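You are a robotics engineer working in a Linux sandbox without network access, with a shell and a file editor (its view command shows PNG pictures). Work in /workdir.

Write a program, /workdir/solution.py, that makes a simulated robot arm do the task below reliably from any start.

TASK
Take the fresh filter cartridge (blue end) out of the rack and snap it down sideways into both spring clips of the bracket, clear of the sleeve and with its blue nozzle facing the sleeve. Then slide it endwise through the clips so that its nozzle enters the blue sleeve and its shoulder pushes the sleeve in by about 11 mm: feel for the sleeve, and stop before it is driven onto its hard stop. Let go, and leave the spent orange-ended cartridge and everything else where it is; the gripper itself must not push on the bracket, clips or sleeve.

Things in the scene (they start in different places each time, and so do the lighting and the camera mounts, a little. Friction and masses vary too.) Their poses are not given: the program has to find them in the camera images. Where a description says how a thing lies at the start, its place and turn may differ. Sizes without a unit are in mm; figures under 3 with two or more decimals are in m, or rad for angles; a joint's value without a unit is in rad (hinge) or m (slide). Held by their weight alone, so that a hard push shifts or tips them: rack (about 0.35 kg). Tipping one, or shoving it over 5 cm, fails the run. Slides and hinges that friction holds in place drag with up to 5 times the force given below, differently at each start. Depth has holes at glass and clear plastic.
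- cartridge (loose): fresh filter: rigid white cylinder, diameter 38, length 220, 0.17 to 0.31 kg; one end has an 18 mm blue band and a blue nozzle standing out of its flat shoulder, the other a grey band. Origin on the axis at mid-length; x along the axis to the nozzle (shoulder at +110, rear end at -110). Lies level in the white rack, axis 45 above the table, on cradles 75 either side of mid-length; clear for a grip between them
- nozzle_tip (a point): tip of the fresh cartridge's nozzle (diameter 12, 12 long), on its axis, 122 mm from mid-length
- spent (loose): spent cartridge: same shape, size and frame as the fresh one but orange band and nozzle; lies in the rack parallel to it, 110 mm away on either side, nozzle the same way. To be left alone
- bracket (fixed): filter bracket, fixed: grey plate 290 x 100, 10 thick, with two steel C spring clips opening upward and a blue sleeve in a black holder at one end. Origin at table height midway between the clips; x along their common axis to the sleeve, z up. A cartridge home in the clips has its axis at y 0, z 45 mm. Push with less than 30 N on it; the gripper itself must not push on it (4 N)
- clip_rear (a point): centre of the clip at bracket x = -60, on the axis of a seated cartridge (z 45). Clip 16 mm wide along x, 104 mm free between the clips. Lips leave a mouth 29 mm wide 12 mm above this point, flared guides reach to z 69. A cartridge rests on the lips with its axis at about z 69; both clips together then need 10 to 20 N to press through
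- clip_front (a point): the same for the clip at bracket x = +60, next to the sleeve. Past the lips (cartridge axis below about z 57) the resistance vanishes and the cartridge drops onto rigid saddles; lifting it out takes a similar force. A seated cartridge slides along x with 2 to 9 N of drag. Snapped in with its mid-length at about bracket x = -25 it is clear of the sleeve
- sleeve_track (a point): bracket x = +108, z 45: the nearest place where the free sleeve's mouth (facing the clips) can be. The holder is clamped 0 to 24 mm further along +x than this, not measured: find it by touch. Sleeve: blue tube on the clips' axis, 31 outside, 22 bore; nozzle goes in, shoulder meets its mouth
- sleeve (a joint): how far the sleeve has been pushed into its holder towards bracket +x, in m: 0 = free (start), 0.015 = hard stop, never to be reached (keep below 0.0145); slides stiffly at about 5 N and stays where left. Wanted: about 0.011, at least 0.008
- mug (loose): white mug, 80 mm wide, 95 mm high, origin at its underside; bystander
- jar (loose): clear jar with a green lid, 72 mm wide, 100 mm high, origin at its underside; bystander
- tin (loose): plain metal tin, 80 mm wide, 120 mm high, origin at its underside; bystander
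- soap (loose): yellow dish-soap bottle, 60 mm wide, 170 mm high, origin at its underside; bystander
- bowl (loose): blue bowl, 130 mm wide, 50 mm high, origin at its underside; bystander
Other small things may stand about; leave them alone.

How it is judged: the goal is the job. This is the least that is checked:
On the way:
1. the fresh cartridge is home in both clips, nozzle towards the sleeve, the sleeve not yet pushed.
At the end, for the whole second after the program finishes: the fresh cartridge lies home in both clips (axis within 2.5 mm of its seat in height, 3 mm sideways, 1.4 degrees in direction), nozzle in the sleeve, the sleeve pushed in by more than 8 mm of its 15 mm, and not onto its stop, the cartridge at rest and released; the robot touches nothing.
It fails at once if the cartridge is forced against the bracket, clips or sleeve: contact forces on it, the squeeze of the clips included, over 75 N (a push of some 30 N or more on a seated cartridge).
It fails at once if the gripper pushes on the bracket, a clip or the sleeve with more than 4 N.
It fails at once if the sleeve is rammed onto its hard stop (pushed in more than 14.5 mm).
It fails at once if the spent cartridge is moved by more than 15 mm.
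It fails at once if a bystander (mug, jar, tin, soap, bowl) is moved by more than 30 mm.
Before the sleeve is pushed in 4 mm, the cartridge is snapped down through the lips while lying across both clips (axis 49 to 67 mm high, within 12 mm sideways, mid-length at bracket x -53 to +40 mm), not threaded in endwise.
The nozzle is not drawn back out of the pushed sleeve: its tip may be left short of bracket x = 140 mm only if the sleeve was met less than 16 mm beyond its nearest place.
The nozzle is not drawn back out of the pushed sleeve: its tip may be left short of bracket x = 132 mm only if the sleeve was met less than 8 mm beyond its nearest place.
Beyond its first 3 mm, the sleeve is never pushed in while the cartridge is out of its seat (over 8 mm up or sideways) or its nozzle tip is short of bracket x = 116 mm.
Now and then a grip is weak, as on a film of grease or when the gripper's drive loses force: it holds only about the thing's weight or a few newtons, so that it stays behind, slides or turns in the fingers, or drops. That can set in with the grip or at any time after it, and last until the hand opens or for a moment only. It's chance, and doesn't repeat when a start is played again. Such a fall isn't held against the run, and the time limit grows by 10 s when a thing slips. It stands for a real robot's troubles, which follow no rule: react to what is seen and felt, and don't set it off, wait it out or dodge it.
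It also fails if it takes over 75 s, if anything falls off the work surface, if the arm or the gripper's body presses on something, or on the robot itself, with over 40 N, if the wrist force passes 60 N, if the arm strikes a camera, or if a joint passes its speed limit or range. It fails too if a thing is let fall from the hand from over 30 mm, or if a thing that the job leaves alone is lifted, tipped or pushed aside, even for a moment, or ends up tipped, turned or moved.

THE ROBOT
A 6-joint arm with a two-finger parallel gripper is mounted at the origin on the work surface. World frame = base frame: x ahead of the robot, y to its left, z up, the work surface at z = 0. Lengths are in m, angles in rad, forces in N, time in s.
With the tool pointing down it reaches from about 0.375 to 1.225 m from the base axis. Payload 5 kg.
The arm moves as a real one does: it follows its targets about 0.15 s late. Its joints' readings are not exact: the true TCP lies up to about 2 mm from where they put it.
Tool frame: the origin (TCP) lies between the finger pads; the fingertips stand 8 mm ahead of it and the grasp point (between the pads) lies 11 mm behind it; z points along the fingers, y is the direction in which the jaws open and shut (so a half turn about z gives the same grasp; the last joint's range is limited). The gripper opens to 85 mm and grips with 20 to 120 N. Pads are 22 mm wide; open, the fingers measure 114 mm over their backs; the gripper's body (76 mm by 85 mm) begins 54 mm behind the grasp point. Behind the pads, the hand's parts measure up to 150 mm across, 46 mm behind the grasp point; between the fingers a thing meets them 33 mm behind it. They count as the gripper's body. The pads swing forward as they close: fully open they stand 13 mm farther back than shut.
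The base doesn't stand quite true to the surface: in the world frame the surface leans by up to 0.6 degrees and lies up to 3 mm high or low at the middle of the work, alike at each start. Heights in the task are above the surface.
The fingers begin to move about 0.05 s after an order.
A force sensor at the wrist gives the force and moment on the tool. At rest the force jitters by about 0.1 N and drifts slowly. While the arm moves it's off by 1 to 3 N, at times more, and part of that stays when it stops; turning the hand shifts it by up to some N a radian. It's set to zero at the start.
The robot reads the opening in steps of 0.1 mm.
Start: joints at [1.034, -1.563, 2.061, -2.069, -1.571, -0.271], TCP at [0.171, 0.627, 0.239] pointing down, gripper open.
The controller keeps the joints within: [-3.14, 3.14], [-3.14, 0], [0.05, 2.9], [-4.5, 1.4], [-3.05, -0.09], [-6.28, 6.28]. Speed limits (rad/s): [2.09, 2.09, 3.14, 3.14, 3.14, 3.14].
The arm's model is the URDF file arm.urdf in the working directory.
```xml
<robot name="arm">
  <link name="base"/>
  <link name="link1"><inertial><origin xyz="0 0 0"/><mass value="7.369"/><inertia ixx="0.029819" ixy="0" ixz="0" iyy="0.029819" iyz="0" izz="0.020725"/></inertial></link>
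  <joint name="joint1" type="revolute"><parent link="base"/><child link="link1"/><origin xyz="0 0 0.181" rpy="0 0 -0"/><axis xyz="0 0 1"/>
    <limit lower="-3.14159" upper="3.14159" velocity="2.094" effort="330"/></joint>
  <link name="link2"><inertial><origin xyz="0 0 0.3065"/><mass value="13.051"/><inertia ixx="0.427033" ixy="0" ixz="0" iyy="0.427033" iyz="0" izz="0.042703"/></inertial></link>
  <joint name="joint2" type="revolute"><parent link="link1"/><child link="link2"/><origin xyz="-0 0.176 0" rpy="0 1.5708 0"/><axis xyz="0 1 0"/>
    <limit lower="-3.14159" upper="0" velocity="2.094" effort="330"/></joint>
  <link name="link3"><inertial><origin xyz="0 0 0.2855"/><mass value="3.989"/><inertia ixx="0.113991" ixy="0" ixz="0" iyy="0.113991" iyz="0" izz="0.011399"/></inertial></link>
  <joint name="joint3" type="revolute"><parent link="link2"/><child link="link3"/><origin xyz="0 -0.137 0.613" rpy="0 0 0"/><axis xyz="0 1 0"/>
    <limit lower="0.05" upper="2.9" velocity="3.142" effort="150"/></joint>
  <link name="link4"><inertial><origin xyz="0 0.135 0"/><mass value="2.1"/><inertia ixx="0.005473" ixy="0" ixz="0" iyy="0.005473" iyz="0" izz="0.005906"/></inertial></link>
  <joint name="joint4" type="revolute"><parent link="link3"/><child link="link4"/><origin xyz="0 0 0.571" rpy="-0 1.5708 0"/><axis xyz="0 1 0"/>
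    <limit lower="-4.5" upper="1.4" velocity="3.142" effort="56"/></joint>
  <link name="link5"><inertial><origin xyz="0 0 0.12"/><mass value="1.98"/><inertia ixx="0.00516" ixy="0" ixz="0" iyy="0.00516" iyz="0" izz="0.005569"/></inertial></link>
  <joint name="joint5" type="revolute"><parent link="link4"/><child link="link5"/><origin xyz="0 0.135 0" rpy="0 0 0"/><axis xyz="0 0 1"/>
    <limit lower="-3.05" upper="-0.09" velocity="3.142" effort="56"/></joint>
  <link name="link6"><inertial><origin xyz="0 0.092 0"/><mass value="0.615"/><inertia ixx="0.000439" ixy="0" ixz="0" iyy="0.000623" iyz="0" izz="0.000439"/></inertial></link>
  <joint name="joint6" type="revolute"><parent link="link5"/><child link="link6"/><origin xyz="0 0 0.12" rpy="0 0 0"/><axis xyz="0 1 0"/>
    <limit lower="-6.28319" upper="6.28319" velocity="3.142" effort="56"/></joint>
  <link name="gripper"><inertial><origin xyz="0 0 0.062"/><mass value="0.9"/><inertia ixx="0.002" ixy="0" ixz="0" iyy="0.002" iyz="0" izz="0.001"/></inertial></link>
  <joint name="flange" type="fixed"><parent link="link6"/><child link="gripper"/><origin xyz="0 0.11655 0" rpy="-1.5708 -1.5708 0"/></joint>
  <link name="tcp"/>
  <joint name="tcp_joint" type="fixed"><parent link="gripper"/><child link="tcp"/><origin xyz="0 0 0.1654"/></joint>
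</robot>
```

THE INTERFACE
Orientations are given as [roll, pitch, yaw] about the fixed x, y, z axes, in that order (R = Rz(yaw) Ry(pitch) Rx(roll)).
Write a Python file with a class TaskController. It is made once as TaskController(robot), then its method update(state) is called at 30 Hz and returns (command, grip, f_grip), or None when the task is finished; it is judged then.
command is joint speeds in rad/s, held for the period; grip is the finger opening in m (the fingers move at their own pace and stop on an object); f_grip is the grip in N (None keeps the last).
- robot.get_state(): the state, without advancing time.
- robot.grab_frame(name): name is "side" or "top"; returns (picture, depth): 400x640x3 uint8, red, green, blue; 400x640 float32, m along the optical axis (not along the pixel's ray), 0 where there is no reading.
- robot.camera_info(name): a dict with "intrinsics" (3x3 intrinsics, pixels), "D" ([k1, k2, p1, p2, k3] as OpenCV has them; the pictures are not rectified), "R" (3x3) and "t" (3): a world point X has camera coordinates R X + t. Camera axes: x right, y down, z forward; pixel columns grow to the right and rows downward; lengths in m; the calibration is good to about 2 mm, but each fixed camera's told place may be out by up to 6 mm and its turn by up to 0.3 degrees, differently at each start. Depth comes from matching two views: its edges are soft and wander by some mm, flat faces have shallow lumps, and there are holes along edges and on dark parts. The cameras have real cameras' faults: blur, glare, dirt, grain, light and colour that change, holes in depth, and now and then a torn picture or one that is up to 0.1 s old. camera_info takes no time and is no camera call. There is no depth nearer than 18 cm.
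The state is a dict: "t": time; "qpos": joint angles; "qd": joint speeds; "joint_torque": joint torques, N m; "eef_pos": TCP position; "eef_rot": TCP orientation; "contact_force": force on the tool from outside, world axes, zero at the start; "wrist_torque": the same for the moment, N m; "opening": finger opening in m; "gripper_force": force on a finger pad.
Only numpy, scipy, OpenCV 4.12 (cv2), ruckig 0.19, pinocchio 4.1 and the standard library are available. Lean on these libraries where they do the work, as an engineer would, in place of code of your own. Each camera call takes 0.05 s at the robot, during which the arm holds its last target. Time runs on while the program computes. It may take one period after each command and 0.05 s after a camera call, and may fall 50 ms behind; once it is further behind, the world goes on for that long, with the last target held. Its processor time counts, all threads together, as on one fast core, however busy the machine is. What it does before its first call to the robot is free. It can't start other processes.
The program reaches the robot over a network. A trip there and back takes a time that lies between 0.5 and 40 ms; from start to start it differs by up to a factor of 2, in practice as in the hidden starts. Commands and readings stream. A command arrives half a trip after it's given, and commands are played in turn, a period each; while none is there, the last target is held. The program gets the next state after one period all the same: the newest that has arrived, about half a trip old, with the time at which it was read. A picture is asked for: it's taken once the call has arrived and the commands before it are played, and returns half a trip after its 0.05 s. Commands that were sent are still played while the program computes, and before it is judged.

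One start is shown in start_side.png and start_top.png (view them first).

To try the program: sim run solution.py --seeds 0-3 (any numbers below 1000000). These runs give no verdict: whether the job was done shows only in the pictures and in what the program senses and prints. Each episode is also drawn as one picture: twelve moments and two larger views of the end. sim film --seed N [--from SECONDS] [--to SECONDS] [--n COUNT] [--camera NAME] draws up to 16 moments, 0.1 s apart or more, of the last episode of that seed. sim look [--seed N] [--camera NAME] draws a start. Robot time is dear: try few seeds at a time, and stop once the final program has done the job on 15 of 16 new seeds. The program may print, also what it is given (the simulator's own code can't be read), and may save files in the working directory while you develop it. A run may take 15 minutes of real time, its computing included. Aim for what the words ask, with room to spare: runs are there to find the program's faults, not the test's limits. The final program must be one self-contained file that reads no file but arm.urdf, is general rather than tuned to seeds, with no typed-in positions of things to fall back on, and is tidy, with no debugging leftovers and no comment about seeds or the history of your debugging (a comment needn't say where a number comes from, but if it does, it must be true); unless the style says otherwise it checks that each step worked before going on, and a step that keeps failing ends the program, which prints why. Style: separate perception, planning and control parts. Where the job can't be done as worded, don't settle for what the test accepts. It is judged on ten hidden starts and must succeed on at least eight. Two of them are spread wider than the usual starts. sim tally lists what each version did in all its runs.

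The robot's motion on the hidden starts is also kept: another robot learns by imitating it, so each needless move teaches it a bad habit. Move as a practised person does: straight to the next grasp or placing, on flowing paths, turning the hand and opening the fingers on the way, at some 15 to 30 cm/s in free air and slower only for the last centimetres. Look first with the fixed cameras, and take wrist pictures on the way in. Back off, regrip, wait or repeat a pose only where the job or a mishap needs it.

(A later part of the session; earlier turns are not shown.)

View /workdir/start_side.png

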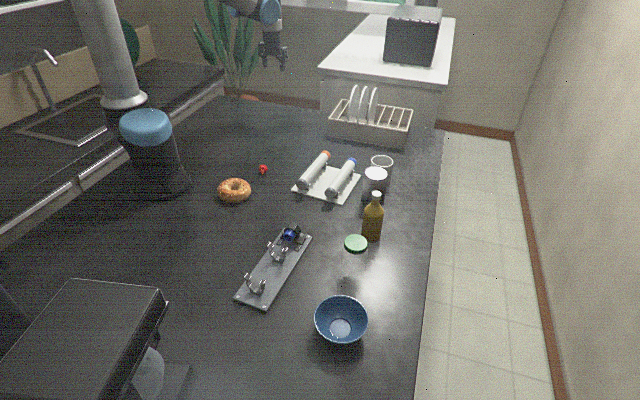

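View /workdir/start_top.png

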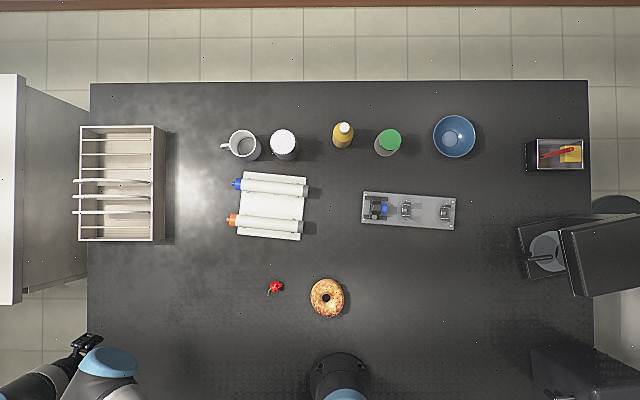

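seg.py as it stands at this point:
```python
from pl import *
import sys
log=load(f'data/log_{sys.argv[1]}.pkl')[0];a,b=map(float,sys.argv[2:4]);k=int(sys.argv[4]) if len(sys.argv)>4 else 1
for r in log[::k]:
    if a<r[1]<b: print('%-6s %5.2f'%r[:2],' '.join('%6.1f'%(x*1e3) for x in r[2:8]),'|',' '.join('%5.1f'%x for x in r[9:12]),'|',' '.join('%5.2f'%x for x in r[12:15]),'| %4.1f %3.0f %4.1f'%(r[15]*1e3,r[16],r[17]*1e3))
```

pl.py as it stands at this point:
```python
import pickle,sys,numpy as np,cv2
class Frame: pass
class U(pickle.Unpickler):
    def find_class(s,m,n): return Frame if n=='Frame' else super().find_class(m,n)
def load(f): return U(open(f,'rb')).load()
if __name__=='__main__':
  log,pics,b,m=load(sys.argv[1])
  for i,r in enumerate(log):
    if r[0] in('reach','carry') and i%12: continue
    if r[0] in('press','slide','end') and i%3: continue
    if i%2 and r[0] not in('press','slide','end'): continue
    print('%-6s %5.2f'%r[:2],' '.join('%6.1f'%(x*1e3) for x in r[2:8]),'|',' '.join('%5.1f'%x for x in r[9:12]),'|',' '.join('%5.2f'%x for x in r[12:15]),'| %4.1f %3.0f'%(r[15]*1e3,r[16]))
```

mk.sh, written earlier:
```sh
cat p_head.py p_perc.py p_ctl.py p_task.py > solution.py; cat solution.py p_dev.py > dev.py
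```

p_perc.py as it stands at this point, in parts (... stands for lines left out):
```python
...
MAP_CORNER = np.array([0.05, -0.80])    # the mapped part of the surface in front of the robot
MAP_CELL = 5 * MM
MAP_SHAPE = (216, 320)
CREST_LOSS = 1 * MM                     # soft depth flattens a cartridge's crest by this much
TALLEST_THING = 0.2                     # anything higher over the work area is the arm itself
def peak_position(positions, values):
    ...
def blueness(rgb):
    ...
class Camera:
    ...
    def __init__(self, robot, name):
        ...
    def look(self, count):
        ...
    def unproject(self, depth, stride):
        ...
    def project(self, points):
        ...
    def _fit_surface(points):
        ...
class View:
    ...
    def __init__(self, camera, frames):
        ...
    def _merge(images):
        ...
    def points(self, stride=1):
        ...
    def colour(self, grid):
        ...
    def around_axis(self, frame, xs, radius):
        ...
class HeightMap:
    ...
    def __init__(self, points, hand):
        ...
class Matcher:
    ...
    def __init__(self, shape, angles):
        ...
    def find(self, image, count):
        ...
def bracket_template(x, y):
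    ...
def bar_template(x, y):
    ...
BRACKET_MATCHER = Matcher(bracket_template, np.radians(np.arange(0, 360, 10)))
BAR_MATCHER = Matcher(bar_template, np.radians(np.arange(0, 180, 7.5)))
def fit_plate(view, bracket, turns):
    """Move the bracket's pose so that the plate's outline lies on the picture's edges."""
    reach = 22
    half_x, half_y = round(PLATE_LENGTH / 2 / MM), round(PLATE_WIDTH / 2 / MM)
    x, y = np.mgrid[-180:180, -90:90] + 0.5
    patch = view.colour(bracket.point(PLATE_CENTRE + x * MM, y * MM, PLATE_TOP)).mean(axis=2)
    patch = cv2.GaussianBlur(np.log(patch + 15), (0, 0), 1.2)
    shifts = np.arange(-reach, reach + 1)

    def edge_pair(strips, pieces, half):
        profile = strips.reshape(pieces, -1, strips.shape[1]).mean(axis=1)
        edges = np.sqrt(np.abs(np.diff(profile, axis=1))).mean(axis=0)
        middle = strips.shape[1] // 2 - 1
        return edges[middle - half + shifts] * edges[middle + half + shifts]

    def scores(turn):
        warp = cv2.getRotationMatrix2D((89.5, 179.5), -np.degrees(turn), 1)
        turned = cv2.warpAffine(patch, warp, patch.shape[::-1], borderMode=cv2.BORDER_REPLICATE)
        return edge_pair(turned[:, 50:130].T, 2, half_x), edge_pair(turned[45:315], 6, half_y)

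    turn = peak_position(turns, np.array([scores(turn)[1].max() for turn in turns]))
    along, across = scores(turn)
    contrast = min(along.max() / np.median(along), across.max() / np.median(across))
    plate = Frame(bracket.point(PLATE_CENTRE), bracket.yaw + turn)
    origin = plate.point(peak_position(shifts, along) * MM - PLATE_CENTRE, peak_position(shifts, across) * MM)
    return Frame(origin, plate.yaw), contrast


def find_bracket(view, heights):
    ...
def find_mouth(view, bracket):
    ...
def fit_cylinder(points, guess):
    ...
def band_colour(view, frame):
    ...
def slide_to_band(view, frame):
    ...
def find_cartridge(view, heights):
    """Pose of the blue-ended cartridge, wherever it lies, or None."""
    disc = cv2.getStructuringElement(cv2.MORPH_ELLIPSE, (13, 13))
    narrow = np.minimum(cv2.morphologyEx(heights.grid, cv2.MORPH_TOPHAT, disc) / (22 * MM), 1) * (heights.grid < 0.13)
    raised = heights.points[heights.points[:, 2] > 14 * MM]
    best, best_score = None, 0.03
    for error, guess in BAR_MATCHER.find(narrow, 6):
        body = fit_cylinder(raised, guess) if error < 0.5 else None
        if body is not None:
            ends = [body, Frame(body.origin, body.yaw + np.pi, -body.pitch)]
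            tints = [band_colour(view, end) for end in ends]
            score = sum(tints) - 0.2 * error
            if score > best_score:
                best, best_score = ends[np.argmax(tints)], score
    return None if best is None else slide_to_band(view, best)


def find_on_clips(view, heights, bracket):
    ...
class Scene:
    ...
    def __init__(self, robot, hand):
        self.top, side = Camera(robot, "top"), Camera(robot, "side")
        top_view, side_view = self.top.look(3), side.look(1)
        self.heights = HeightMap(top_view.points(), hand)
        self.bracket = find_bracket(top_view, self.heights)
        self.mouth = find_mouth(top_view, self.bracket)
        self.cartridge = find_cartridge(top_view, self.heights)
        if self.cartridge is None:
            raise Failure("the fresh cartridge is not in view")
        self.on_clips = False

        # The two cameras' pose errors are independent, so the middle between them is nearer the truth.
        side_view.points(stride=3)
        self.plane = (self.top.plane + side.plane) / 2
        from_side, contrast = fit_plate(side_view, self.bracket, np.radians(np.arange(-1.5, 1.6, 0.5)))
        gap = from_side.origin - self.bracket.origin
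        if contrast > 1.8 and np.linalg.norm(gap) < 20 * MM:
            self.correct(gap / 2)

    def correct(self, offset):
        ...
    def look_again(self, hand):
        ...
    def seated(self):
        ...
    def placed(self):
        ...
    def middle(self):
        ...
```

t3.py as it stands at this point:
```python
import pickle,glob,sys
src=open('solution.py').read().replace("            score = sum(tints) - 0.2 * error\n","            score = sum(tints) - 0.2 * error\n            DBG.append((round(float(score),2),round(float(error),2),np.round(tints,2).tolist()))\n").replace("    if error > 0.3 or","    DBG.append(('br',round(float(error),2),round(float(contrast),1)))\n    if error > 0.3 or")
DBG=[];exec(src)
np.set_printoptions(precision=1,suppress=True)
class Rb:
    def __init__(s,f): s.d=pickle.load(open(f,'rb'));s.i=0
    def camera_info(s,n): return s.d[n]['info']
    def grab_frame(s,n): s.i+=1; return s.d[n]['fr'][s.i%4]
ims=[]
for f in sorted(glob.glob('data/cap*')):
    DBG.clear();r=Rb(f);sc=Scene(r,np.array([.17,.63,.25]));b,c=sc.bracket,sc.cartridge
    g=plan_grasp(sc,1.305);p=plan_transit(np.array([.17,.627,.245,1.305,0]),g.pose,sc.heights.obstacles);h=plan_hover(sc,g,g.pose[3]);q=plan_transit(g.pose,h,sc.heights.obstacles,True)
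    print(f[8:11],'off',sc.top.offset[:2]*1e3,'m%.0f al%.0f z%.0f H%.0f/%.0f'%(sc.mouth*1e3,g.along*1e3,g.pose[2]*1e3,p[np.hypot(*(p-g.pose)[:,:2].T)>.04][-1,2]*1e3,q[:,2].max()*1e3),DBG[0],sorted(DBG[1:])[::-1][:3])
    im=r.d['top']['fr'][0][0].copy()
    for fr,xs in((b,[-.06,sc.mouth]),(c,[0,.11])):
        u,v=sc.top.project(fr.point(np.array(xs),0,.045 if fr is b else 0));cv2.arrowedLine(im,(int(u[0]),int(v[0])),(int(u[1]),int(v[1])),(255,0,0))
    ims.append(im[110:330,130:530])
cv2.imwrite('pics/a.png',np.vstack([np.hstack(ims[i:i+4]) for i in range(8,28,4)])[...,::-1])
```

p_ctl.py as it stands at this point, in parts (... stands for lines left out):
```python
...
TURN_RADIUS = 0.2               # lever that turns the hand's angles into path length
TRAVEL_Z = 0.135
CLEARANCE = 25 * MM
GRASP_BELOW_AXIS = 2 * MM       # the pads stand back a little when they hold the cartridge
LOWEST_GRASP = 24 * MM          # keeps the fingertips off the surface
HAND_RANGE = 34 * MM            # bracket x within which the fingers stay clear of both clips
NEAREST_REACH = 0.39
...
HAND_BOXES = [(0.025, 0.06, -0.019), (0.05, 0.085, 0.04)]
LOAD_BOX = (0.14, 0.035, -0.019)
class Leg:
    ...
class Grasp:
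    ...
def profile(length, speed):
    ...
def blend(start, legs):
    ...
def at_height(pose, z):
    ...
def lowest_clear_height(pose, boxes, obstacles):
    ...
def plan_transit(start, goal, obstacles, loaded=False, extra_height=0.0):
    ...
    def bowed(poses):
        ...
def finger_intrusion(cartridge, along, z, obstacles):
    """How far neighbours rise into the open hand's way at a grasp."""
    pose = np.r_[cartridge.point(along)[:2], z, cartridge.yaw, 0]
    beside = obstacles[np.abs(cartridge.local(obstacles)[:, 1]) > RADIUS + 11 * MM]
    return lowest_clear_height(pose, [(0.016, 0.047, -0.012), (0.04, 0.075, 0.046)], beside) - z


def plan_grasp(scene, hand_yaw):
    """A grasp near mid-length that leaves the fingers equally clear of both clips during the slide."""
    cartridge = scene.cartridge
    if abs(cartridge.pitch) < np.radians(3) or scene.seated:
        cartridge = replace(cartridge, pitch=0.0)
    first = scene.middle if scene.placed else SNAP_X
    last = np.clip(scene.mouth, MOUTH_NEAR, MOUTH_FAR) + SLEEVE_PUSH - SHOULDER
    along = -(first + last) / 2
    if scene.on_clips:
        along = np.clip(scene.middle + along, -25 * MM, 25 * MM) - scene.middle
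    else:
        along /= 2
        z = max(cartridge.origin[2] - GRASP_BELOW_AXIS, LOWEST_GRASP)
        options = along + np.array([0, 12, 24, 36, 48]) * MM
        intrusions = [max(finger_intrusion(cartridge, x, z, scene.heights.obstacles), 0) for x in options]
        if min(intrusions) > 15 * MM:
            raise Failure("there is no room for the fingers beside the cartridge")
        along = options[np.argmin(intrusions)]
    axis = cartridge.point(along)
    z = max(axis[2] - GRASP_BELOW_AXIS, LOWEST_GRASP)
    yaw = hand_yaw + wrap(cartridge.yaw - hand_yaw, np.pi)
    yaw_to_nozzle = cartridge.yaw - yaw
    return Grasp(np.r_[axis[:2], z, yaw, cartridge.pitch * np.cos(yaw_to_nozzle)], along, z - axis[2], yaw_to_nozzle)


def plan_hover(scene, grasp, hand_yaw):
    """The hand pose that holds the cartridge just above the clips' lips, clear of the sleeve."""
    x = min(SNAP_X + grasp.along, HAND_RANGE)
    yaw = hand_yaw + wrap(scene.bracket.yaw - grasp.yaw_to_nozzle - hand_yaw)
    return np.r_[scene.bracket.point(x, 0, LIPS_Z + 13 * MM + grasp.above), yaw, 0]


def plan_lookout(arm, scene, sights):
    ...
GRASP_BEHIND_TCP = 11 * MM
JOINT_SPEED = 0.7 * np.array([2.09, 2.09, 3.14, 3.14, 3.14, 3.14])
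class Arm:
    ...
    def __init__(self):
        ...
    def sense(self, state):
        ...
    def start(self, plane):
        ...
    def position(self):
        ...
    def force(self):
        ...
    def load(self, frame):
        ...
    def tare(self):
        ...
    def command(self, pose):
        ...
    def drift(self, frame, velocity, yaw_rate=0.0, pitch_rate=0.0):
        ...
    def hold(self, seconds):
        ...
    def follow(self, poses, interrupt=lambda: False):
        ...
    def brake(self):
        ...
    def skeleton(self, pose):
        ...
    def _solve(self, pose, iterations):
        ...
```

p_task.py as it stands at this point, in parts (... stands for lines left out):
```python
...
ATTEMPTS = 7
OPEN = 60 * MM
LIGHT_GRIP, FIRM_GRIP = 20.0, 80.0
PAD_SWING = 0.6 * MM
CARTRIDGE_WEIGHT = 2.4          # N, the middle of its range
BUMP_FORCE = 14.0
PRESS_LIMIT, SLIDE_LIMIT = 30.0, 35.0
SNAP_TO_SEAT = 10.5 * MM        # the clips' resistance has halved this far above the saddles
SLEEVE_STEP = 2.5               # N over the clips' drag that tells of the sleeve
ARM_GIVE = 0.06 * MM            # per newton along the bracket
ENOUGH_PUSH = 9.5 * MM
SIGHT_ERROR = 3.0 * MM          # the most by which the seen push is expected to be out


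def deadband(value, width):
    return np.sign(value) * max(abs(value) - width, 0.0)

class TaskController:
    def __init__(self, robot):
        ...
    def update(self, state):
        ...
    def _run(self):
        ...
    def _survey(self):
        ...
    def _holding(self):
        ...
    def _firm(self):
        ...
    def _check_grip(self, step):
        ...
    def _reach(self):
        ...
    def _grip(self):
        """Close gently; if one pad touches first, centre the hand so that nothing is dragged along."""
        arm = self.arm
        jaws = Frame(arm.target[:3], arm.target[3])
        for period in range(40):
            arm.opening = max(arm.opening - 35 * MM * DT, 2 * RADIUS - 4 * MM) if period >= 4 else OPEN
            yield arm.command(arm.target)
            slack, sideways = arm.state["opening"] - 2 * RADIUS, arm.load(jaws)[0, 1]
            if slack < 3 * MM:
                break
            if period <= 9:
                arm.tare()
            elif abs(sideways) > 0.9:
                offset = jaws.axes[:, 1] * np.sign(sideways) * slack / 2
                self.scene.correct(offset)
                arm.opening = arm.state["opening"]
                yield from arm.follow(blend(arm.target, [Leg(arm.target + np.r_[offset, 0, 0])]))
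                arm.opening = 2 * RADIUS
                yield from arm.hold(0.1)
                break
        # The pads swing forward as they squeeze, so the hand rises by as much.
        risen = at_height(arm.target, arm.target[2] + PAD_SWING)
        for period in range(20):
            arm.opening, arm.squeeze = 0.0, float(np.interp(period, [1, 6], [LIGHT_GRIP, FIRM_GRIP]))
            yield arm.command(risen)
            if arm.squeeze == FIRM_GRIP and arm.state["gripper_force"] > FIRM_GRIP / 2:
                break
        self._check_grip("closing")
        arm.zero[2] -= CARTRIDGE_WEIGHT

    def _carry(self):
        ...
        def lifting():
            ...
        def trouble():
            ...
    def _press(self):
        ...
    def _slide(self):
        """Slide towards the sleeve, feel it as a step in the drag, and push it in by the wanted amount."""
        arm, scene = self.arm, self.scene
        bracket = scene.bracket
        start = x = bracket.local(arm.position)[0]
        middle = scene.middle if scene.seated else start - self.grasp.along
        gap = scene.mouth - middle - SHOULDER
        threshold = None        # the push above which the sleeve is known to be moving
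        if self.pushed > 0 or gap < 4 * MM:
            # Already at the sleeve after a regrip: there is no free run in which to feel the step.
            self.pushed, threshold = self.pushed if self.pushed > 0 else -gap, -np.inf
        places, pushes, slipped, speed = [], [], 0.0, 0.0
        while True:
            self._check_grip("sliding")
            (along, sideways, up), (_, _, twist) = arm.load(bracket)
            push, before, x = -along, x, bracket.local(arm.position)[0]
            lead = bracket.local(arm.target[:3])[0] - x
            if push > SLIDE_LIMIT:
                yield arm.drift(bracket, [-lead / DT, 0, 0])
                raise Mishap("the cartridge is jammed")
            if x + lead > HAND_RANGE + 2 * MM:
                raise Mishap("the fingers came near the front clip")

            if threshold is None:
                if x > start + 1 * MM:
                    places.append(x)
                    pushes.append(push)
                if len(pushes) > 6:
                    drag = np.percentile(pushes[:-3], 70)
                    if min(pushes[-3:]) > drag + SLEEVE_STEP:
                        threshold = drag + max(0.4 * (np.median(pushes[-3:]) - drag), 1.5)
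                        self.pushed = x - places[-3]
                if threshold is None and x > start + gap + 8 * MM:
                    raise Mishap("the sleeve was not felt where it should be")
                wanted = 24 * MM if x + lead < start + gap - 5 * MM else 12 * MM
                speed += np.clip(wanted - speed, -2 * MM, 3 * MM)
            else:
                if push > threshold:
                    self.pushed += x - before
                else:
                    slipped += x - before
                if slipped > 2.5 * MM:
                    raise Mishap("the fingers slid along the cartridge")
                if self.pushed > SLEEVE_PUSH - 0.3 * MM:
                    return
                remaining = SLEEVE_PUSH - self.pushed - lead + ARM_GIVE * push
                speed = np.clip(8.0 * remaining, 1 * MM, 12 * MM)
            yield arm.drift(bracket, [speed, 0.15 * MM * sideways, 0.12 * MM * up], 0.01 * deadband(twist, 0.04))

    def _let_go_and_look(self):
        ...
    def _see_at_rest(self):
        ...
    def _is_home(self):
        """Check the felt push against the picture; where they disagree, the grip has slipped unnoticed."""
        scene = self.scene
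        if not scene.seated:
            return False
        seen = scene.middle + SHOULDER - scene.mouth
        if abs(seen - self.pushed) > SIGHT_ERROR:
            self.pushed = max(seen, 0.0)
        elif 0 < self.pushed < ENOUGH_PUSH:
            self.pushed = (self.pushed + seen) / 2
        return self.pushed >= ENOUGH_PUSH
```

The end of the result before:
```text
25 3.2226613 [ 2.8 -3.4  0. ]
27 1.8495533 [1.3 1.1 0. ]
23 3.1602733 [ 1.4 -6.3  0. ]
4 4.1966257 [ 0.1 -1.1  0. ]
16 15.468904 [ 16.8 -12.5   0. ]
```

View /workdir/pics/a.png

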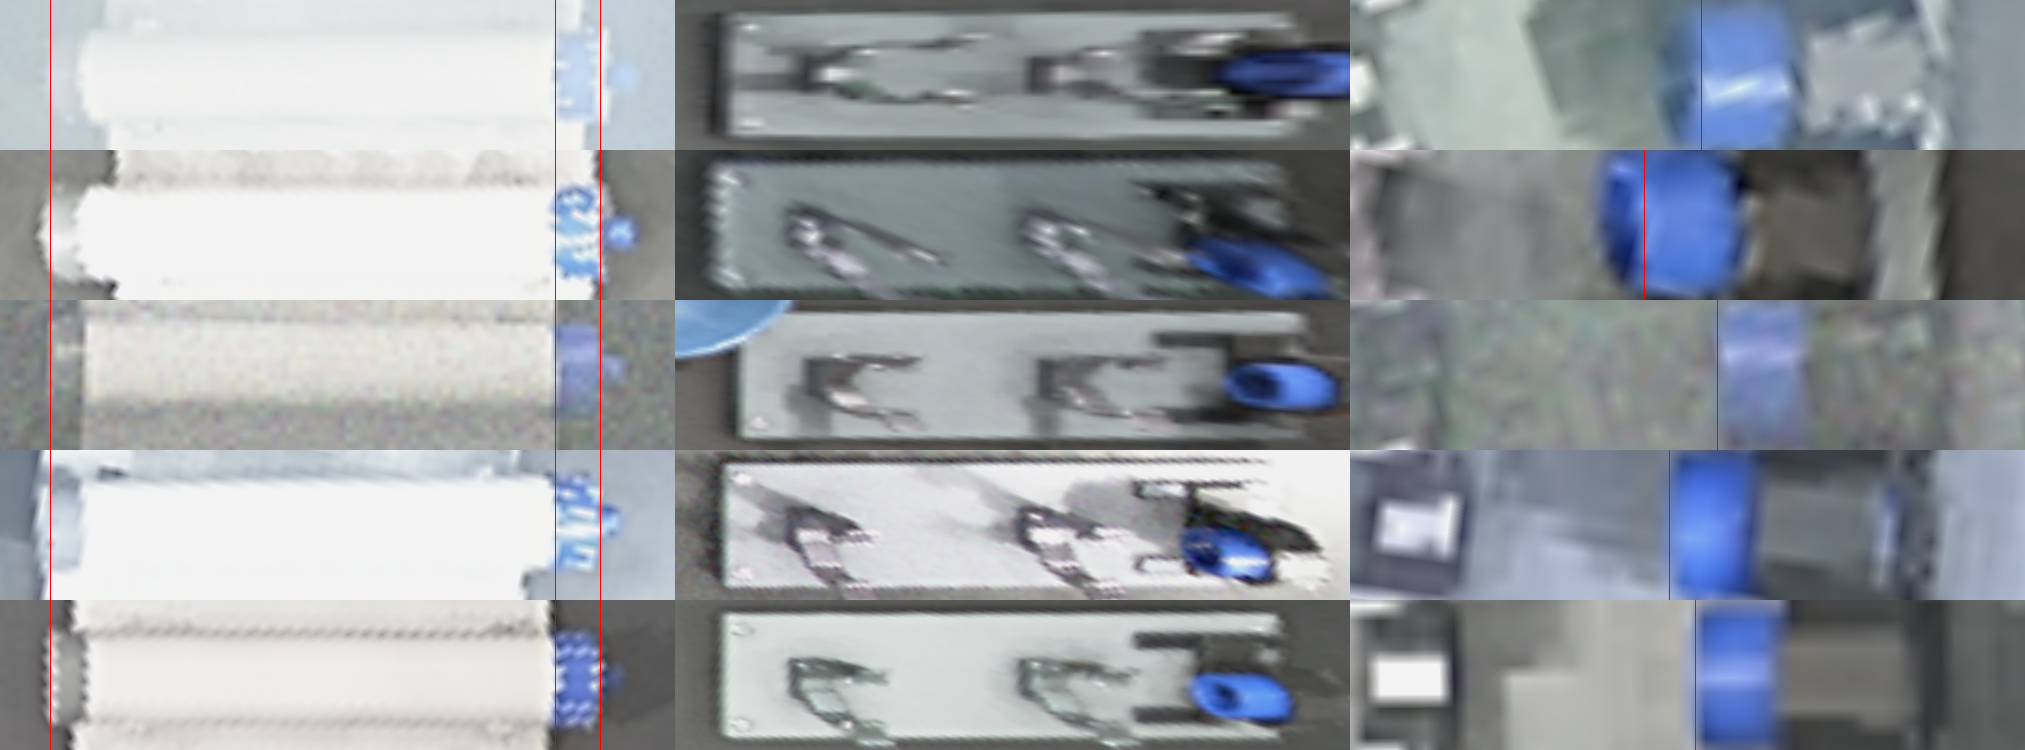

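```bash
cd /workdir; python3 - <<'E'
def rep(s,a,b):
    assert a in s,a
    return s.replace(a,b)
s=open('p_perc.py').read()
s=rep(s,"reach = 22","reach = 26")
s=rep(s,'''        gap = from_side.origin - self.bracket.origin
        if contrast > 1.8 and np.linalg.norm(gap) < 20 * MM:''','''        gap = from_side.origin - self.bracket.origin
        if contrast > 1.8 and np.linalg.norm(gap) < 26 * MM:''')
s=rep(s,"best, best_score = None, 0.03","best, best_score = None, 0.015")
s=rep(s,"sum(tints) - 0.2 * error","sum(tints) - 0.6 * max(error - 0.28, 0)")
open('p_perc.py','w').write(s)
s=open('p_ctl.py').read()
a=s.index("def plan_grasp");b=s.index("        z = max(cartridge.origin[2] - GRASP")
s=s[:a]+'''def slide_span(scene):
    """Bracket x of the cartridge's mid-length where its slide begins and where it is expected to end.

    A far sleeve lets the slide begin a little further on, still clear of the sleeve's nearest place.
    """
    mouth = np.clip(scene.mouth, MOUTH_NEAR, MOUTH_FAR)
    first = scene.middle if scene.placed else SNAP_X + (mouth - MOUTH_NEAR) / 4
    return first, mouth + SLEEVE_PUSH - SHOULDER


def plan_grasp(scene, hand_yaw):
    """A grasp near mid-length that leaves the fingers well clear of both clips during the slide."""
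    cartridge = scene.cartridge
    if abs(cartridge.pitch) < np.radians(3) or scene.seated:
        cartridge = replace(cartridge, pitch=0.0)
    along = -np.mean(slide_span(scene))
    if scene.on_clips:
        along = np.clip(scene.middle + along, -25 * MM, 25 * MM) - scene.middle
    else:
        along = min(along, 3 * MM)
'''+s[b:]
s=rep(s,"x = min(SNAP_X + grasp.along, HAND_RANGE)","x = np.clip(slide_span(scene)[0] + grasp.along, -HAND_RANGE, HAND_RANGE)")
s=rep(s,"(0.016, 0.047, -0.012)","(0.016, 0.05, -0.012)")
open('p_ctl.py','w').write(s)
s=open('p_task.py').read()
s=rep(s,"OPEN = 60","OPEN = 66")
s=rep(s,"35 * MM * DT","40 * MM * DT")
s=rep(s,"if period >= 4 else OPEN","if period >= 3 else OPEN").replace("if period <= 9:","if period <= 7:")
s=rep(s,"ENOUGH_PUSH =","SURE_PUSH = 7.5                 # N, more than a weak grip can pass on\nENOUGH_PUSH =")
s=rep(s,"has been pushed in\n","has been pushed in\n        self.doubtful = 0.0     # the part of that in which the fingers might have been sliding\n")
s=rep(s,'''                    self.pushed += x - before
''','''                    self.pushed += x - before
                    self.doubtful += (x - before) * (push < SURE_PUSH)
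''')
s=rep(s,"self.pushed = x - places[-3]","self.pushed = self.doubtful = x - places[-3]")
a=s.index('        """Check the felt push')
s=s[:a]+'''        """Check the felt push against the picture, which decides on travel that may have been slip."""
        scene = self.scene
        seen = scene.middle + SHOULDER - scene.mouth
        if not scene.seated or seen < -SIGHT_ERROR:
            self.pushed = 0.0
        elif self.pushed < ENOUGH_PUSH or seen < self.pushed - SIGHT_ERROR:
            self.pushed -= np.clip(self.pushed - seen, 0.0, max(self.doubtful, 0.0))
        self.doubtful = 0.0
        return self.pushed >= ENOUGH_PUSH
'''
open('p_task.py','w').write(s)
E
sh mk.sh; sed -i 's/sum(tints) - 0.2 \* error/sum(tints) - 0.6 * max(error - 0.28, 0)/g; s/np.round(tints,2).tolist()//' t3.py; python3 t3.py | cut -c1-140
. ./f.sh
f fa "ph=='carry' and np.hypot(*(a.position-s.grasp.pose[:3])[:2])>.06" 0.35 0.043 False
f fb "ph=='carry' and np.hypot(*L[:2])<.07" 0.35 0.043 False
f fc "ph=='slide' and L[0]>-.015" 99 0.0382 True
sim run fa.py --seeds 9-10; sim run fb.py --seeds 11-12; sim run fc.py --seeds 13
```

```text
000 off [1.7 0.6] m123 al-2 z43 H142/135 ('br', 0.19, 19.3) [(0.18, 0.09), (-0.06, 0.47), (-0.07, 0.42)]
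001 off [-0.2 -3.7] m125 al-3 z43 H140/135 ('br', 0.16, 17.4) [(0.41, 0.08), (-0.11, 0.47), (-0.14, 0.47)]
002 off [-2.8 -3. ] m126 al-3 z44 H141/135 ('br', 0.15, 20.0) [(0.19, 0.09), (-0.03, 0.47), (-0.13, 0.47)]
003 off [ 2.4 -4.8] m117 al3 z42 H148/135 ('br', 0.16, 27.1) [(0.34, 0.09), (-0.12, 0.48), (-0.14, 0.47)]
004 off [ 0.2 -1.2] m119 al1 z43 H146/135 ('br', 0.15, 20.4) [(0.17, 0.11), (-0.08, 0.1), (-0.12, 0.45)]
005 off [ 0.5 -2.1] m130 al-6 z43 H141/135 ('br', 0.15, 21.2) [(0.24, 0.12), (-0.13, 0.48), (-0.14, 0.47)]
006 off [2.8 0.7] m115 al3 z43 H140/135 ('br', 0.17, 12.8) [(0.33, 0.09), (-0.09, 0.48), (-0.12, 0.47)]
007 off [0.1 0.1] m127 al-4 z42 H144/135 ('br', 0.15, 23.6) [(0.29, 0.18), (-0.11, 0.49), (-0.13, 0.49)]
008 off [-1.6 -5.3] m114 al3 z43 H141/135 ('br', 0.16, 15.7) [(0.29, 0.15), (-0.12, 0.46), (-0.21, 0.11)]
009 off [-0.8  4.7] m109 al3 z42 H145/135 ('br', 0.17, 31.5) [(0.41, 0.12), (-0.32, 0.11)]
010 off [-0.9 -1.5] m118 al2 z42 H144/135 ('br', 0.19, 10.6) [(0.33, 0.08), (-0.1, 0.44), (-0.3, 0.14)]
011 off [-3.2 -4.1] m109 al3 z42 H147/135 ('br', 0.17, 26.5) [(0.21, 0.12), (-0.15, 0.47), (-0.17, 0.06)]
012 off [2.3 0.2] m116 al3 z42 H144/135 ('br', 0.18, 20.9) [(0.4, 0.13), (-0.09, 0.47), (-0.39, 0.16)]
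013 off [-2.5  3.9] m118 al2 z43 H140/135 ('br', 0.15, 24.4) [(0.28, 0.11), (-0.33, 0.18)]
014 off [-3.9 -5.8] m122 al-1 z42 H142/135 ('br', 0.16, 21.7) [(0.32, 0.09), (-0.12, 0.47), (-0.25, 0.13)]
015 off [-1.2 -5. ] m116 al3 z43 H140/135 ('br', 0.17, 28.2) [(0.34, 0.13), (-0.41, 0.11)]
016 off [ 8.4 -6.3] m124 al-2 z43 H143/135 ('br', 0.16, 7.8) [(0.27, 0.14), (-0.08, 0.48), (-0.12, 0.48)]
017 off [ 2.9 -0.4] m115 al3 z42 H140/135 ('br', 0.18, 16.1) [(0.21, 0.17), (-0.11, 0.46), (-0.12, 0.47)]
018 off [0.6 6.6] m111 al3 z42 H145/135 ('br', 0.2, 16.5) [(0.31, 0.08), (-0.35, 0.15)]
019 off [3.5 1.2] m127 al-4 z44 H144/135 ('br', 0.18, 13.5) [(0.31, 0.08), (-0.09, 0.45), (-0.11, 0.45)]
020 off [ 2.1 -9. ] m130 al-5 z43 H140/135 ('br', 0.14, 14.9) [(0.38, 0.12), (-0.11, 0.48), (-0.3, 0.11)]
021 off [-3.9 -5.2] m128 al-4 z43 H141/135 ('br', 0.19, 17.4) [(0.23, 0.12), (-0.21, 0.17)]
022 off [3.6 2.7] m109 al3 z41 H143/135 ('br', 0.15, 23.4) [(0.38, 0.08), (-0.12, 0.47), (-0.12, 0.47)]
023 off [ 1.4 -6.3] m128 al-5 z42 H143/135 ('br', 0.16, 11.7) [(0.18, 0.08), (-0.1, 0.46), (-0.15, 0.1)]
024 off [ 3.9 -7.8] m117 al2 z43 H140/135 ('br', 0.17, 17.5) [(0.42, 0.09), (-0.1, 0.48), (-0.15, 0.46)]
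025 off [ 2.5 -2.6] m125 al-3 z43 H140/135 ('br', 0.16, 13.0) [(0.1, 0.1), (-0.04, 0.22), (-0.07, 0.46)]
026 off [ 6.9 -2.8] m122 al-1 z42 H144/135 ('br', 0.17, 19.2) [(0.23, 0.13), (-0.11, 0.47), (-0.16, 0.05)]
027 off [1.3 1.1] m114 al3 z43 H140/135 ('br', 0.17, 23.7) [(0.11, 0.12), (-0.1, 0.47), (-0.13, 0.49)]
seed 9: ran (13.6 s, 0.1 s of it while the program computed)
  peaks (forces smoothed over 0.04 s; joint_speed as a share of its limit): {'wrist_N': 3.29, 'joint_speed': 0.41}
  printed:
      FAULT at 5.4917
    Mishap: the cartridge slipped out of the hand.
      look t=12.1 on_clips False z 19.7 pitch -0.4 felt 0.0 seen 307.6 mouth 123.5
    Stopped: there is no room for the fingers beside the cartridge.
      log 4628
seed 10: ran (26.37 s, 0.11 s of it while the program computed)
  peaks (forces smoothed over 0.04 s; joint_speed as a share of its limit): {'wrist_N': 17.11, 'joint_speed': 0.43}
  printed:
      FAULT at 7.1333
    Mishap: the cartridge slipped out of the hand.
      look t=10.6 on_clips False z 24.7 pitch 4.1 felt 0.0 seen -368.5 mouth 128.6
      look t=24.9 on_clips True z 44.7 pitch 1.2 felt 10.8 seen 9.8 mouth 128.6
    Done: the sleeve is pushed in by 10.8 mm.
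      log 5067 gripshift 172.2 press Fz 18.6/-3.3 Fy 4.1 dy 0.5 dyaw 0.00 seat 38.3 | land 4.2 push 10.4 Fy 1.6 x -12.8..25.7
seed 9 drawn, picture: /workdir/pics/film_39_9.png
seed 10 drawn, picture: /workdir/pics/film_39_10.png
2 run
seed 11: ran (23.86 s, 0.09 s of it while the program computed)
  peaks (forces smoothed over 0.04 s; joint_speed as a share of its limit): {'wrist_N': 15.54, 'joint_speed': 0.36}
  printed:
      FAULT at 7.5417
    Mishap: the cartridge slipped out of the hand.
      look t=9.6 on_clips True z 52.3 pitch -11.8 felt 0.0 seen -37.7 mouth 121.8
    Mishap: the cartridge was not felt to snap in.
      look t=15.1 on_clips True z 43.6 pitch -0.1 felt 0.0 seen -38.1 mouth 121.8
      look t=22.4 on_clips True z 44.3 pitch -0.7 felt 10.8 seen 10.4 mouth 121.8
    Done: the sleeve is pushed in by 10.8 mm.
      log 4557 gripshift 368.8 press Fz 16.7/-2.4 Fy 7.4 dy 0.8 dyaw -0.00 seat 43.8 | land 8.2 push 13.8 Fy 2.7 x -24.4..24.6
seed 12: ran (22.78 s, 0.08 s of it while the program computed)
  peaks (forces smoothed over 0.04 s; joint_speed as a share of its limit): {'wrist_N': 16.17, 'joint_speed': 0.29}
  printed:
      FAULT at 6.7
    Mishap: the cartridge slipped out of the hand.
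      look t=9.0 on_clips True z 57.0 pitch -10.1 felt 0.0 seen -17.2 mouth 130.3
    Mishap: the cartridge was not felt to snap in.
      look t=14.7 on_clips True z 45.9 pitch -1.0 felt 0.0 seen -17.3 mouth 130.3
      look t=21.3 on_clips True z 44.8 pitch -0.3 felt 10.7 seen 10.7 mouth 130.3
    Done: the sleeve is pushed in by 10.7 mm.
      log 5013 gripshift 454.2 press Fz 13.3/-2.6 Fy 4.0 dy 0.3 dyaw -0.01 seat 42.8 | land 0.7 push 14.7 Fy 2.2 x -14.2..14.4
seed 11 drawn, picture: /workdir/pics/film_41_11.png
seed 12 drawn, picture: /workdir/pics/film_41_12.png
2 run
seed 13: ran (23.14 s, 0.08 s of it while the program computed)
  peaks (forces smoothed over 0.04 s; joint_speed as a share of its limit): {'wrist_N': 13.67, 'joint_speed': 0.29}
  printed:
      FAULT at 11.9083
    Mishap: the sleeve was not felt where it should be.
      look t=15.2 on_clips True z 43.7 pitch -0.0 felt 0.0 seen -13.4 mouth 110.1
      look t=21.7 on_clips True z 44.0 pitch -0.7 felt 10.8 seen 11.3 mouth 110.1
    Done: the sleeve is pushed in by 10.8 mm.
      log 5245 gripshift 446.2 press Fz 16.4/-3.8 Fy 3.9 dy -1.2 dyaw -0.01 seat 37.0 | land 3.1 push 11.6 Fy 2.4 x -21.4..12.2
seed 13 drawn, picture: /workdir/pics/film_42_13.png
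1 run
```

View /workdir/pics/film_39_9.png

```bash
cd /workdir; python3 seg.py 4557 11.2 13.6 3; echo; python3 seg.py 5013 10.6 13.2 3; echo; python3 - <<'E'
from pl import *
for n in('5245','5067'):
  log=load(f'data/log_{n}.pkl')[0]
  print([ (r[0],round(r[1],1)) for i,r in enumerate(log) if i==0 or log[i-1][0]!=r[0]])
  P=[r for r in log if r[0]=='press']
  print([(round(r[4]*1e3,1),round(r[11],1)) for r in P[::4]])
  print([round(r[4]*1e3,1) for r in log if r[0]=='grip'][::15])
E
```

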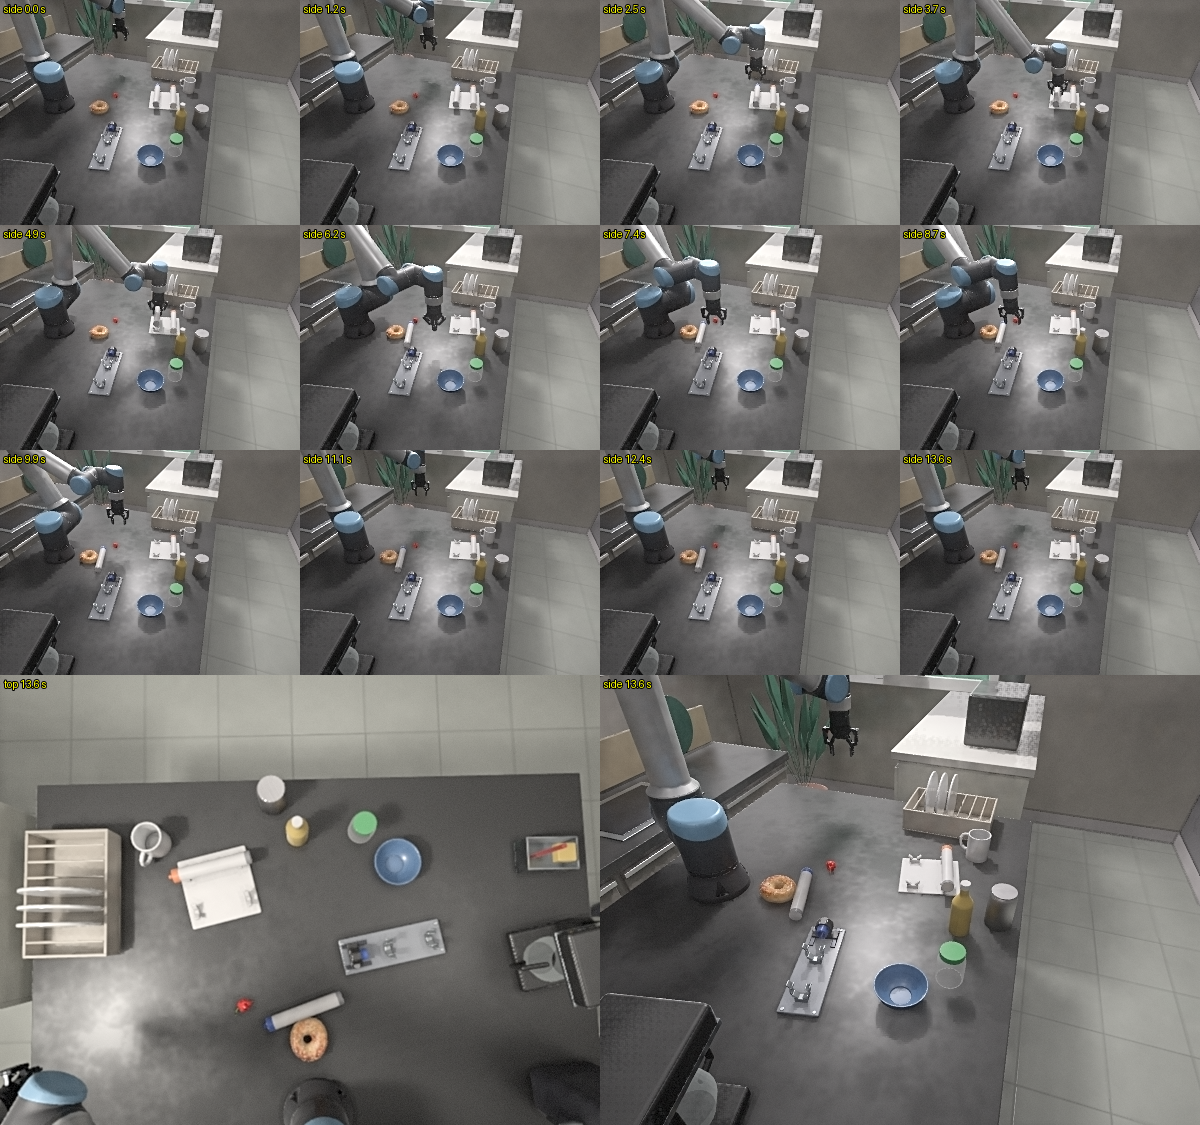

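```text
grip   11.27  -24.3   -3.5   51.4  -24.2   -3.6   50.6 |   0.1  -0.3   0.3 | -0.00 -0.01 -0.00 | 66.0   0  0.0
grip   11.37  -24.3   -3.5   50.8  -24.2   -3.6   50.6 |   0.1   0.1   0.2 | -0.00 -0.01 -0.00 | 63.8   0  0.0
grip   11.47  -24.2   -3.6   50.6  -24.2   -3.6   50.6 |   0.0   0.0  -0.3 |  0.00 -0.01  0.01 | 59.8   0  0.0
grip   11.57  -24.2   -3.6   50.6  -24.2   -3.6   50.6 |   0.0   0.1   0.2 |  0.01 -0.00  0.00 | 55.8   0  0.0
grip   11.67  -24.3   -3.6   50.6  -24.2   -3.6   50.6 |   0.1  -0.1  -0.3 | -0.00 -0.00  0.00 | 51.8   0  0.0
grip   11.77  -24.2   -3.6   50.6  -24.2   -3.6   50.6 |  -0.1  -0.1   0.2 | -0.00 -0.01  0.00 | 47.8   0  0.0
grip   11.87  -24.2   -3.6   50.6  -24.2   -3.6   50.6 |  -0.0   0.2   0.0 |  0.00 -0.01  0.00 | 43.8   0  0.0
grip   11.97  -24.2   -3.4   50.5  -24.2   -3.4   50.6 |   2.0   9.8   4.3 |  2.59 -0.64  0.44 | 39.9   5  0.0
grip   12.07  -24.2   -3.4   50.6  -24.2   -2.1   50.6 |  -0.0   0.4  -0.4 |  0.08  0.03  0.02 | 41.2   0  0.0
grip   12.17  -24.2   -2.8   50.6  -24.2   -2.0   50.6 |   0.1   0.0   0.2 |  0.01  0.01  0.00 | 41.2   0  0.0
grip   12.27  -24.2   -2.1   50.6  -24.2   -2.0   51.2 |   1.0   3.5   1.9 |  0.92 -0.34  0.14 | 38.2   2  0.0
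grip   12.37  -24.3   -1.8   50.7  -24.2   -2.0   51.2 |   0.1   0.7  -2.3 |  0.17  0.05  0.03 | 37.0  32  0.0
grip   12.47  -24.3   -1.8   51.0  -24.2   -2.0   51.2 |  -0.6   0.5  -1.8 |  0.24  0.20  0.04 | 36.1  68  0.0
press  12.57  -24.3   -1.8   51.0  -24.2   -2.0   49.6 |  -1.3   1.0   3.1 |  0.26  0.20  0.03 | 35.9  80  0.0
press  12.67  -24.2   -1.9   50.4  -24.2   -1.5   48.9 |  -0.0   7.0  13.9 |  1.82 -0.89  0.22 | 35.9  81  0.0
press  12.77  -23.9   -1.9   49.7  -24.2   -0.9   48.6 |   0.8   6.1  16.4 |  1.72 -1.11  0.15 | 35.9  82  0.0
press  12.87  -23.8   -1.7   49.4  -24.2   -0.6   47.7 |   0.6   1.8  15.0 |  0.51 -1.08  0.00 | 35.9  82  0.0
press  12.97  -23.8   -1.5   48.9  -24.2   -0.5   46.7 |   1.8  -0.4  13.5 | -0.11 -1.35 -0.06 | 35.9  81  0.0
press  13.07  -23.8   -1.5   48.1  -24.2   -0.6   46.1 |   1.7  -1.5  11.1 | -0.50 -1.24 -0.08 | 35.9  81  0.0
press  13.17  -23.8   -1.4   47.2  -24.2   -0.8   45.6 |   1.8  -2.3   9.9 | -0.63 -1.18 -0.10 | 35.9  81  0.0
press  13.27  -23.9   -1.4   46.5  -24.2   -0.9   44.4 |   1.2  -3.2   6.6 | -0.91 -0.96 -0.10 | 35.9  81  0.0
press  13.37  -24.1   -1.2   45.3  -24.2   -1.0   43.3 |   1.1  -3.7  -1.7 | -1.04 -0.45 -0.14 | 35.9  80  0.0
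press  13.47  -24.3   -1.1   44.1  -24.2   -1.1   42.3 |   0.6  -3.8  -0.2 | -1.16 -0.24 -0.10 | 35.9  80  0.0
let_go 13.57  -24.1   -1.5   43.5  -24.2   -1.1   43.8 |  -5.0   2.4  17.0 |  0.65  1.01 -0.10 | 35.9  82  0.0

reach  10.66  -13.8    1.8   56.5  -13.9    1.6   52.0 |   0.2  -0.3  -0.4 | -0.08  0.39  0.01 | 66.0   0  0.0
grip   10.76  -13.8    1.8   53.1  -13.9    1.6   52.0 |  -0.2  -0.2   0.4 | -0.00 -0.01 -0.00 | 66.0   0  0.0
grip   10.86  -13.8    1.7   52.2  -13.9    1.6   52.0 |   0.4  -0.1   0.3 | -0.01 -0.01  0.00 | 65.1   0  0.0
grip   10.96  -13.8    1.6   52.0  -13.9    1.6   52.0 |  -0.0   0.3  -0.1 | -0.01 -0.00 -0.00 | 61.2   0  0.0
grip   11.06  -13.9    1.6   52.0  -13.9    1.6   52.0 |  -0.2   0.0  -0.1 | -0.00 -0.00  0.00 | 57.2   0  0.0
grip   11.16  -13.9    1.6   52.0  -13.9    1.6   52.0 |  -0.2  -0.1  -0.2 | -0.00 -0.00  0.00 | 53.2   0  0.0
grip   11.26  -13.9    1.6   52.0  -13.9    1.6   52.0 |  -0.2  -0.1   0.0 |  0.00 -0.01  0.01 | 49.2   0  0.0
grip   11.36  -13.9    1.6   52.0  -13.9    1.6   52.0 |  -0.1   0.0  -0.3 | -0.01 -0.01  0.00 | 45.2   0  0.0
grip   11.46  -13.9    1.4   52.1  -13.9    1.4   52.0 |   2.1  -6.4   0.7 | -1.72 -0.62 -0.24 | 41.2   3  0.0
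grip   11.56  -13.9    1.4   52.1  -13.9   -0.3   52.0 |  -0.3   0.1   0.2 | -0.01  0.02 -0.01 | 42.5   0  0.0
grip   11.66  -13.9    0.6   52.0  -13.9   -0.7   52.0 |   0.3   0.0   0.0 |  0.01  0.01 -0.00 | 42.5   0  0.0
grip   11.76  -13.9   -0.3   52.0  -13.9   -0.7   52.0 |   0.3   0.1  -0.5 | -0.02  0.02 -0.01 | 41.1   0  0.0
grip   11.86  -13.9   -0.7   52.1  -13.9   -0.7   52.6 |   0.5  -0.4   2.3 | -0.05 -0.19 -0.03 | 37.4  20  0.0
grip   11.96  -14.0   -0.8   52.5  -13.9   -0.7   52.6 |  -1.6  -0.8  -1.3 | -0.27  0.53 -0.05 | 36.6  56  0.0
press  12.06  -14.0   -0.8   52.6  -13.9   -0.7   51.5 |  -1.5  -1.0   1.7 | -0.27  0.45 -0.05 | 36.1  80  0.0
press  12.16  -14.1   -0.9   52.3  -13.9   -0.6   50.0 |   0.9   2.4  10.4 |  0.73 -0.72  0.02 | 36.1  80  0.0
press  12.26  -14.0   -0.9   51.2  -13.9   -0.3   48.9 |   1.0   3.4  13.3 |  0.92 -0.89  0.03 | 36.1  81  0.0
press  12.36  -14.0   -0.8   50.0  -13.9   -0.1   47.7 |   1.2   1.4  12.2 |  0.48 -0.86 -0.00 | 36.1  81  0.0
press  12.46  -14.0   -0.7   48.9  -13.9   -0.1   46.7 |   1.2  -0.1   9.9 | -0.06 -0.78 -0.03 | 36.1  81  0.0
press  12.56  -14.0   -0.6   47.8  -13.9   -0.1   46.1 |   1.6  -1.1   8.5 | -0.33 -0.74 -0.03 | 36.1  80  0.0
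press  12.66  -14.0   -0.5   46.8  -13.9   -0.2   44.6 |   0.6  -1.6   5.8 | -0.52 -0.55 -0.05 | 36.1  80  0.0
press  12.76  -14.0   -0.5   45.6  -13.9   -0.2   43.1 |  -0.1  -2.6   0.3 | -0.73 -0.17 -0.04 | 36.1  80  0.0
press  12.86  -13.9   -0.3   44.1  -13.9   -0.3   42.0 |  -0.6  -3.2  -2.6 | -0.87 -0.01 -0.08 | 36.1  80  0.0
press  12.96  -13.8   -0.4   42.8  -13.9   -0.4   42.8 |   0.8  -4.0   3.8 | -1.08 -0.28 -0.03 | 36.1  81  0.0
let_go 13.06  -13.9   -0.6   42.5  -13.9   -0.4   42.8 |  -0.2  -1.0  -2.9 | -0.28 -0.17 -0.07 | 37.5  12  0.0
let_go 13.16  -13.8   -0.4   42.6  -13.9   -0.4   43.0 |   0.0   0.2   2.3 |  0.01 -0.36 -0.01 | 51.8   0  0.0

[('reach', 0.0), ('grip', 3.1), ('carry', 4.2), ('press', 7.1), ('slide', 11.3), ('let_go', 13.4), ('reach', 15.2), ('grip', 16.9), ('slide', 18.0), ('let_go', 20.0), ('end', 21.7)]
[(np.float64(82.9), np.float64(-1.1)), (np.float64(79.9), np.float64(-0.4)), (np.float64(78.0), np.float64(-0.3)), (np.float64(76.0), np.float64(0.3)), (np.float64(73.9), np.float64(-0.0)), (np.float64(71.8), np.float64(0.1)), (np.float64(69.6), np.float64(0.2)), (np.float64(67.8), np.float64(4.2)), (np.float64(66.1), np.float64(8.7)), (np.float64(64.6), np.float64(10.1)), (np.float64(62.5), np.float64(9.8)), (np.float64(60.4), np.float64(10.5)), (np.float64(58.4), np.float64(14.0)), (np.float64(56.4), np.float64(15.6)), (np.float64(54.3), np.float64(16.4)), (np.float64(52.1), np.float64(15.1)), (np.float64(49.9), np.float64(10.1)), (np.float64(48.2), np.float64(9.1)), (np.float64(46.9), np.float64(7.4)), (np.float64(45.2), np.float64(4.7)), (np.float64(43.1), np.float64(1.0)), (np.float64(41.6), np.float64(-1.4)), (np.float64(40.6), np.float64(-2.9)), (np.float64(39.9), np.float64(-3.5)), (np.float64(39.3), np.float64(-3.8)), (np.float64(38.9), np.float64(-3.6)), (np.float64(38.6), np.float64(-3.2)), (np.float64(38.3), np.float64(-3.3)), (np.float64(38.0), np.float64(-3.8)), (np.float64(37.7), np.float64(-3.3)), (np.float64(37.4), np.float64(-3.1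)), (np.float64(37.2), np.float64(-2.1))]
[np.float64(44.9), np.float64(41.8), np.float64(42.2), np.float64(41.7), np.float64(42.0)]
[('reach', 0.0), ('grip', 4.7), ('carry', 6.0), ('let_go', 7.8), ('reach', 10.6), ('grip', 12.5), ('carry', 13.8), ('press', 16.4), ('slide', 21.1), ('let_go', 23.3), ('end', 24.9)]
[(np.float64(84.4), np.float64(0.2)), (np.float64(81.7), np.float64(0.6)), (np.float64(79.8), np.float64(0.9)), (np.float64(77.9), np.float64(-0.2)), (np.float64(75.7), np.float64(-0.3)), (np.float64(73.6), np.float64(0.2)), (np.float64(71.5), np.float64(0.0)), (np.float64(69.4), np.float64(0.5)), (np.float64(67.3), np.float64(4.2)), (np.float64(65.4), np.float64(4.2)), (np.float64(63.5), np.float64(4.1)), (np.float64(61.6), np.float64(11.2)), (np.float64(59.9), np.float64(16.3)), (np.float64(58.3), np.float64(18.1)), (np.float64(56.7), np.float64(18.5)), (np.float64(54.9), np.float64(18.1)), (np.float64(52.8), np.float64(14.9)), (np.float64(50.8), np.float64(11.5)), (np.float64(49.3), np.float64(8.8)), (np.float64(48.0), np.float64(6.9)), (np.float64(46.1), np.float64(3.1)), (np.float64(44.3), np.float64(0.4)), (np.float64(43.0), np.float64(-1.5)), (np.float64(42.3), np.float64(-2.2)), (np.float64(41.7), np.float64(-2.5)), (np.float64(41.2), np.float64(-2.8)), (np.float64(40.8), np.float64(-3.0)), (np.float64(40.5), np.float64(-3.0)), (np.float64(40.2), np.float64(-3.1)), (np.float64(39.9), np.float64(-3.0)), (np.float64(39.6), np.float64(-2.7)), (np.float64(39.3), np.float64(-2.7)), (np.float64(39.0), np.float64(-2.6)), (np.float64(38.7), np.float64(-2.7)), (np.float64(38.4), np.float64(-1.7))]
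[np.float64(48.1), np.float64(44.1), np.float64(44.1), np.float64(24.3), np.float64(24.0), np.float64(24.0)]
```

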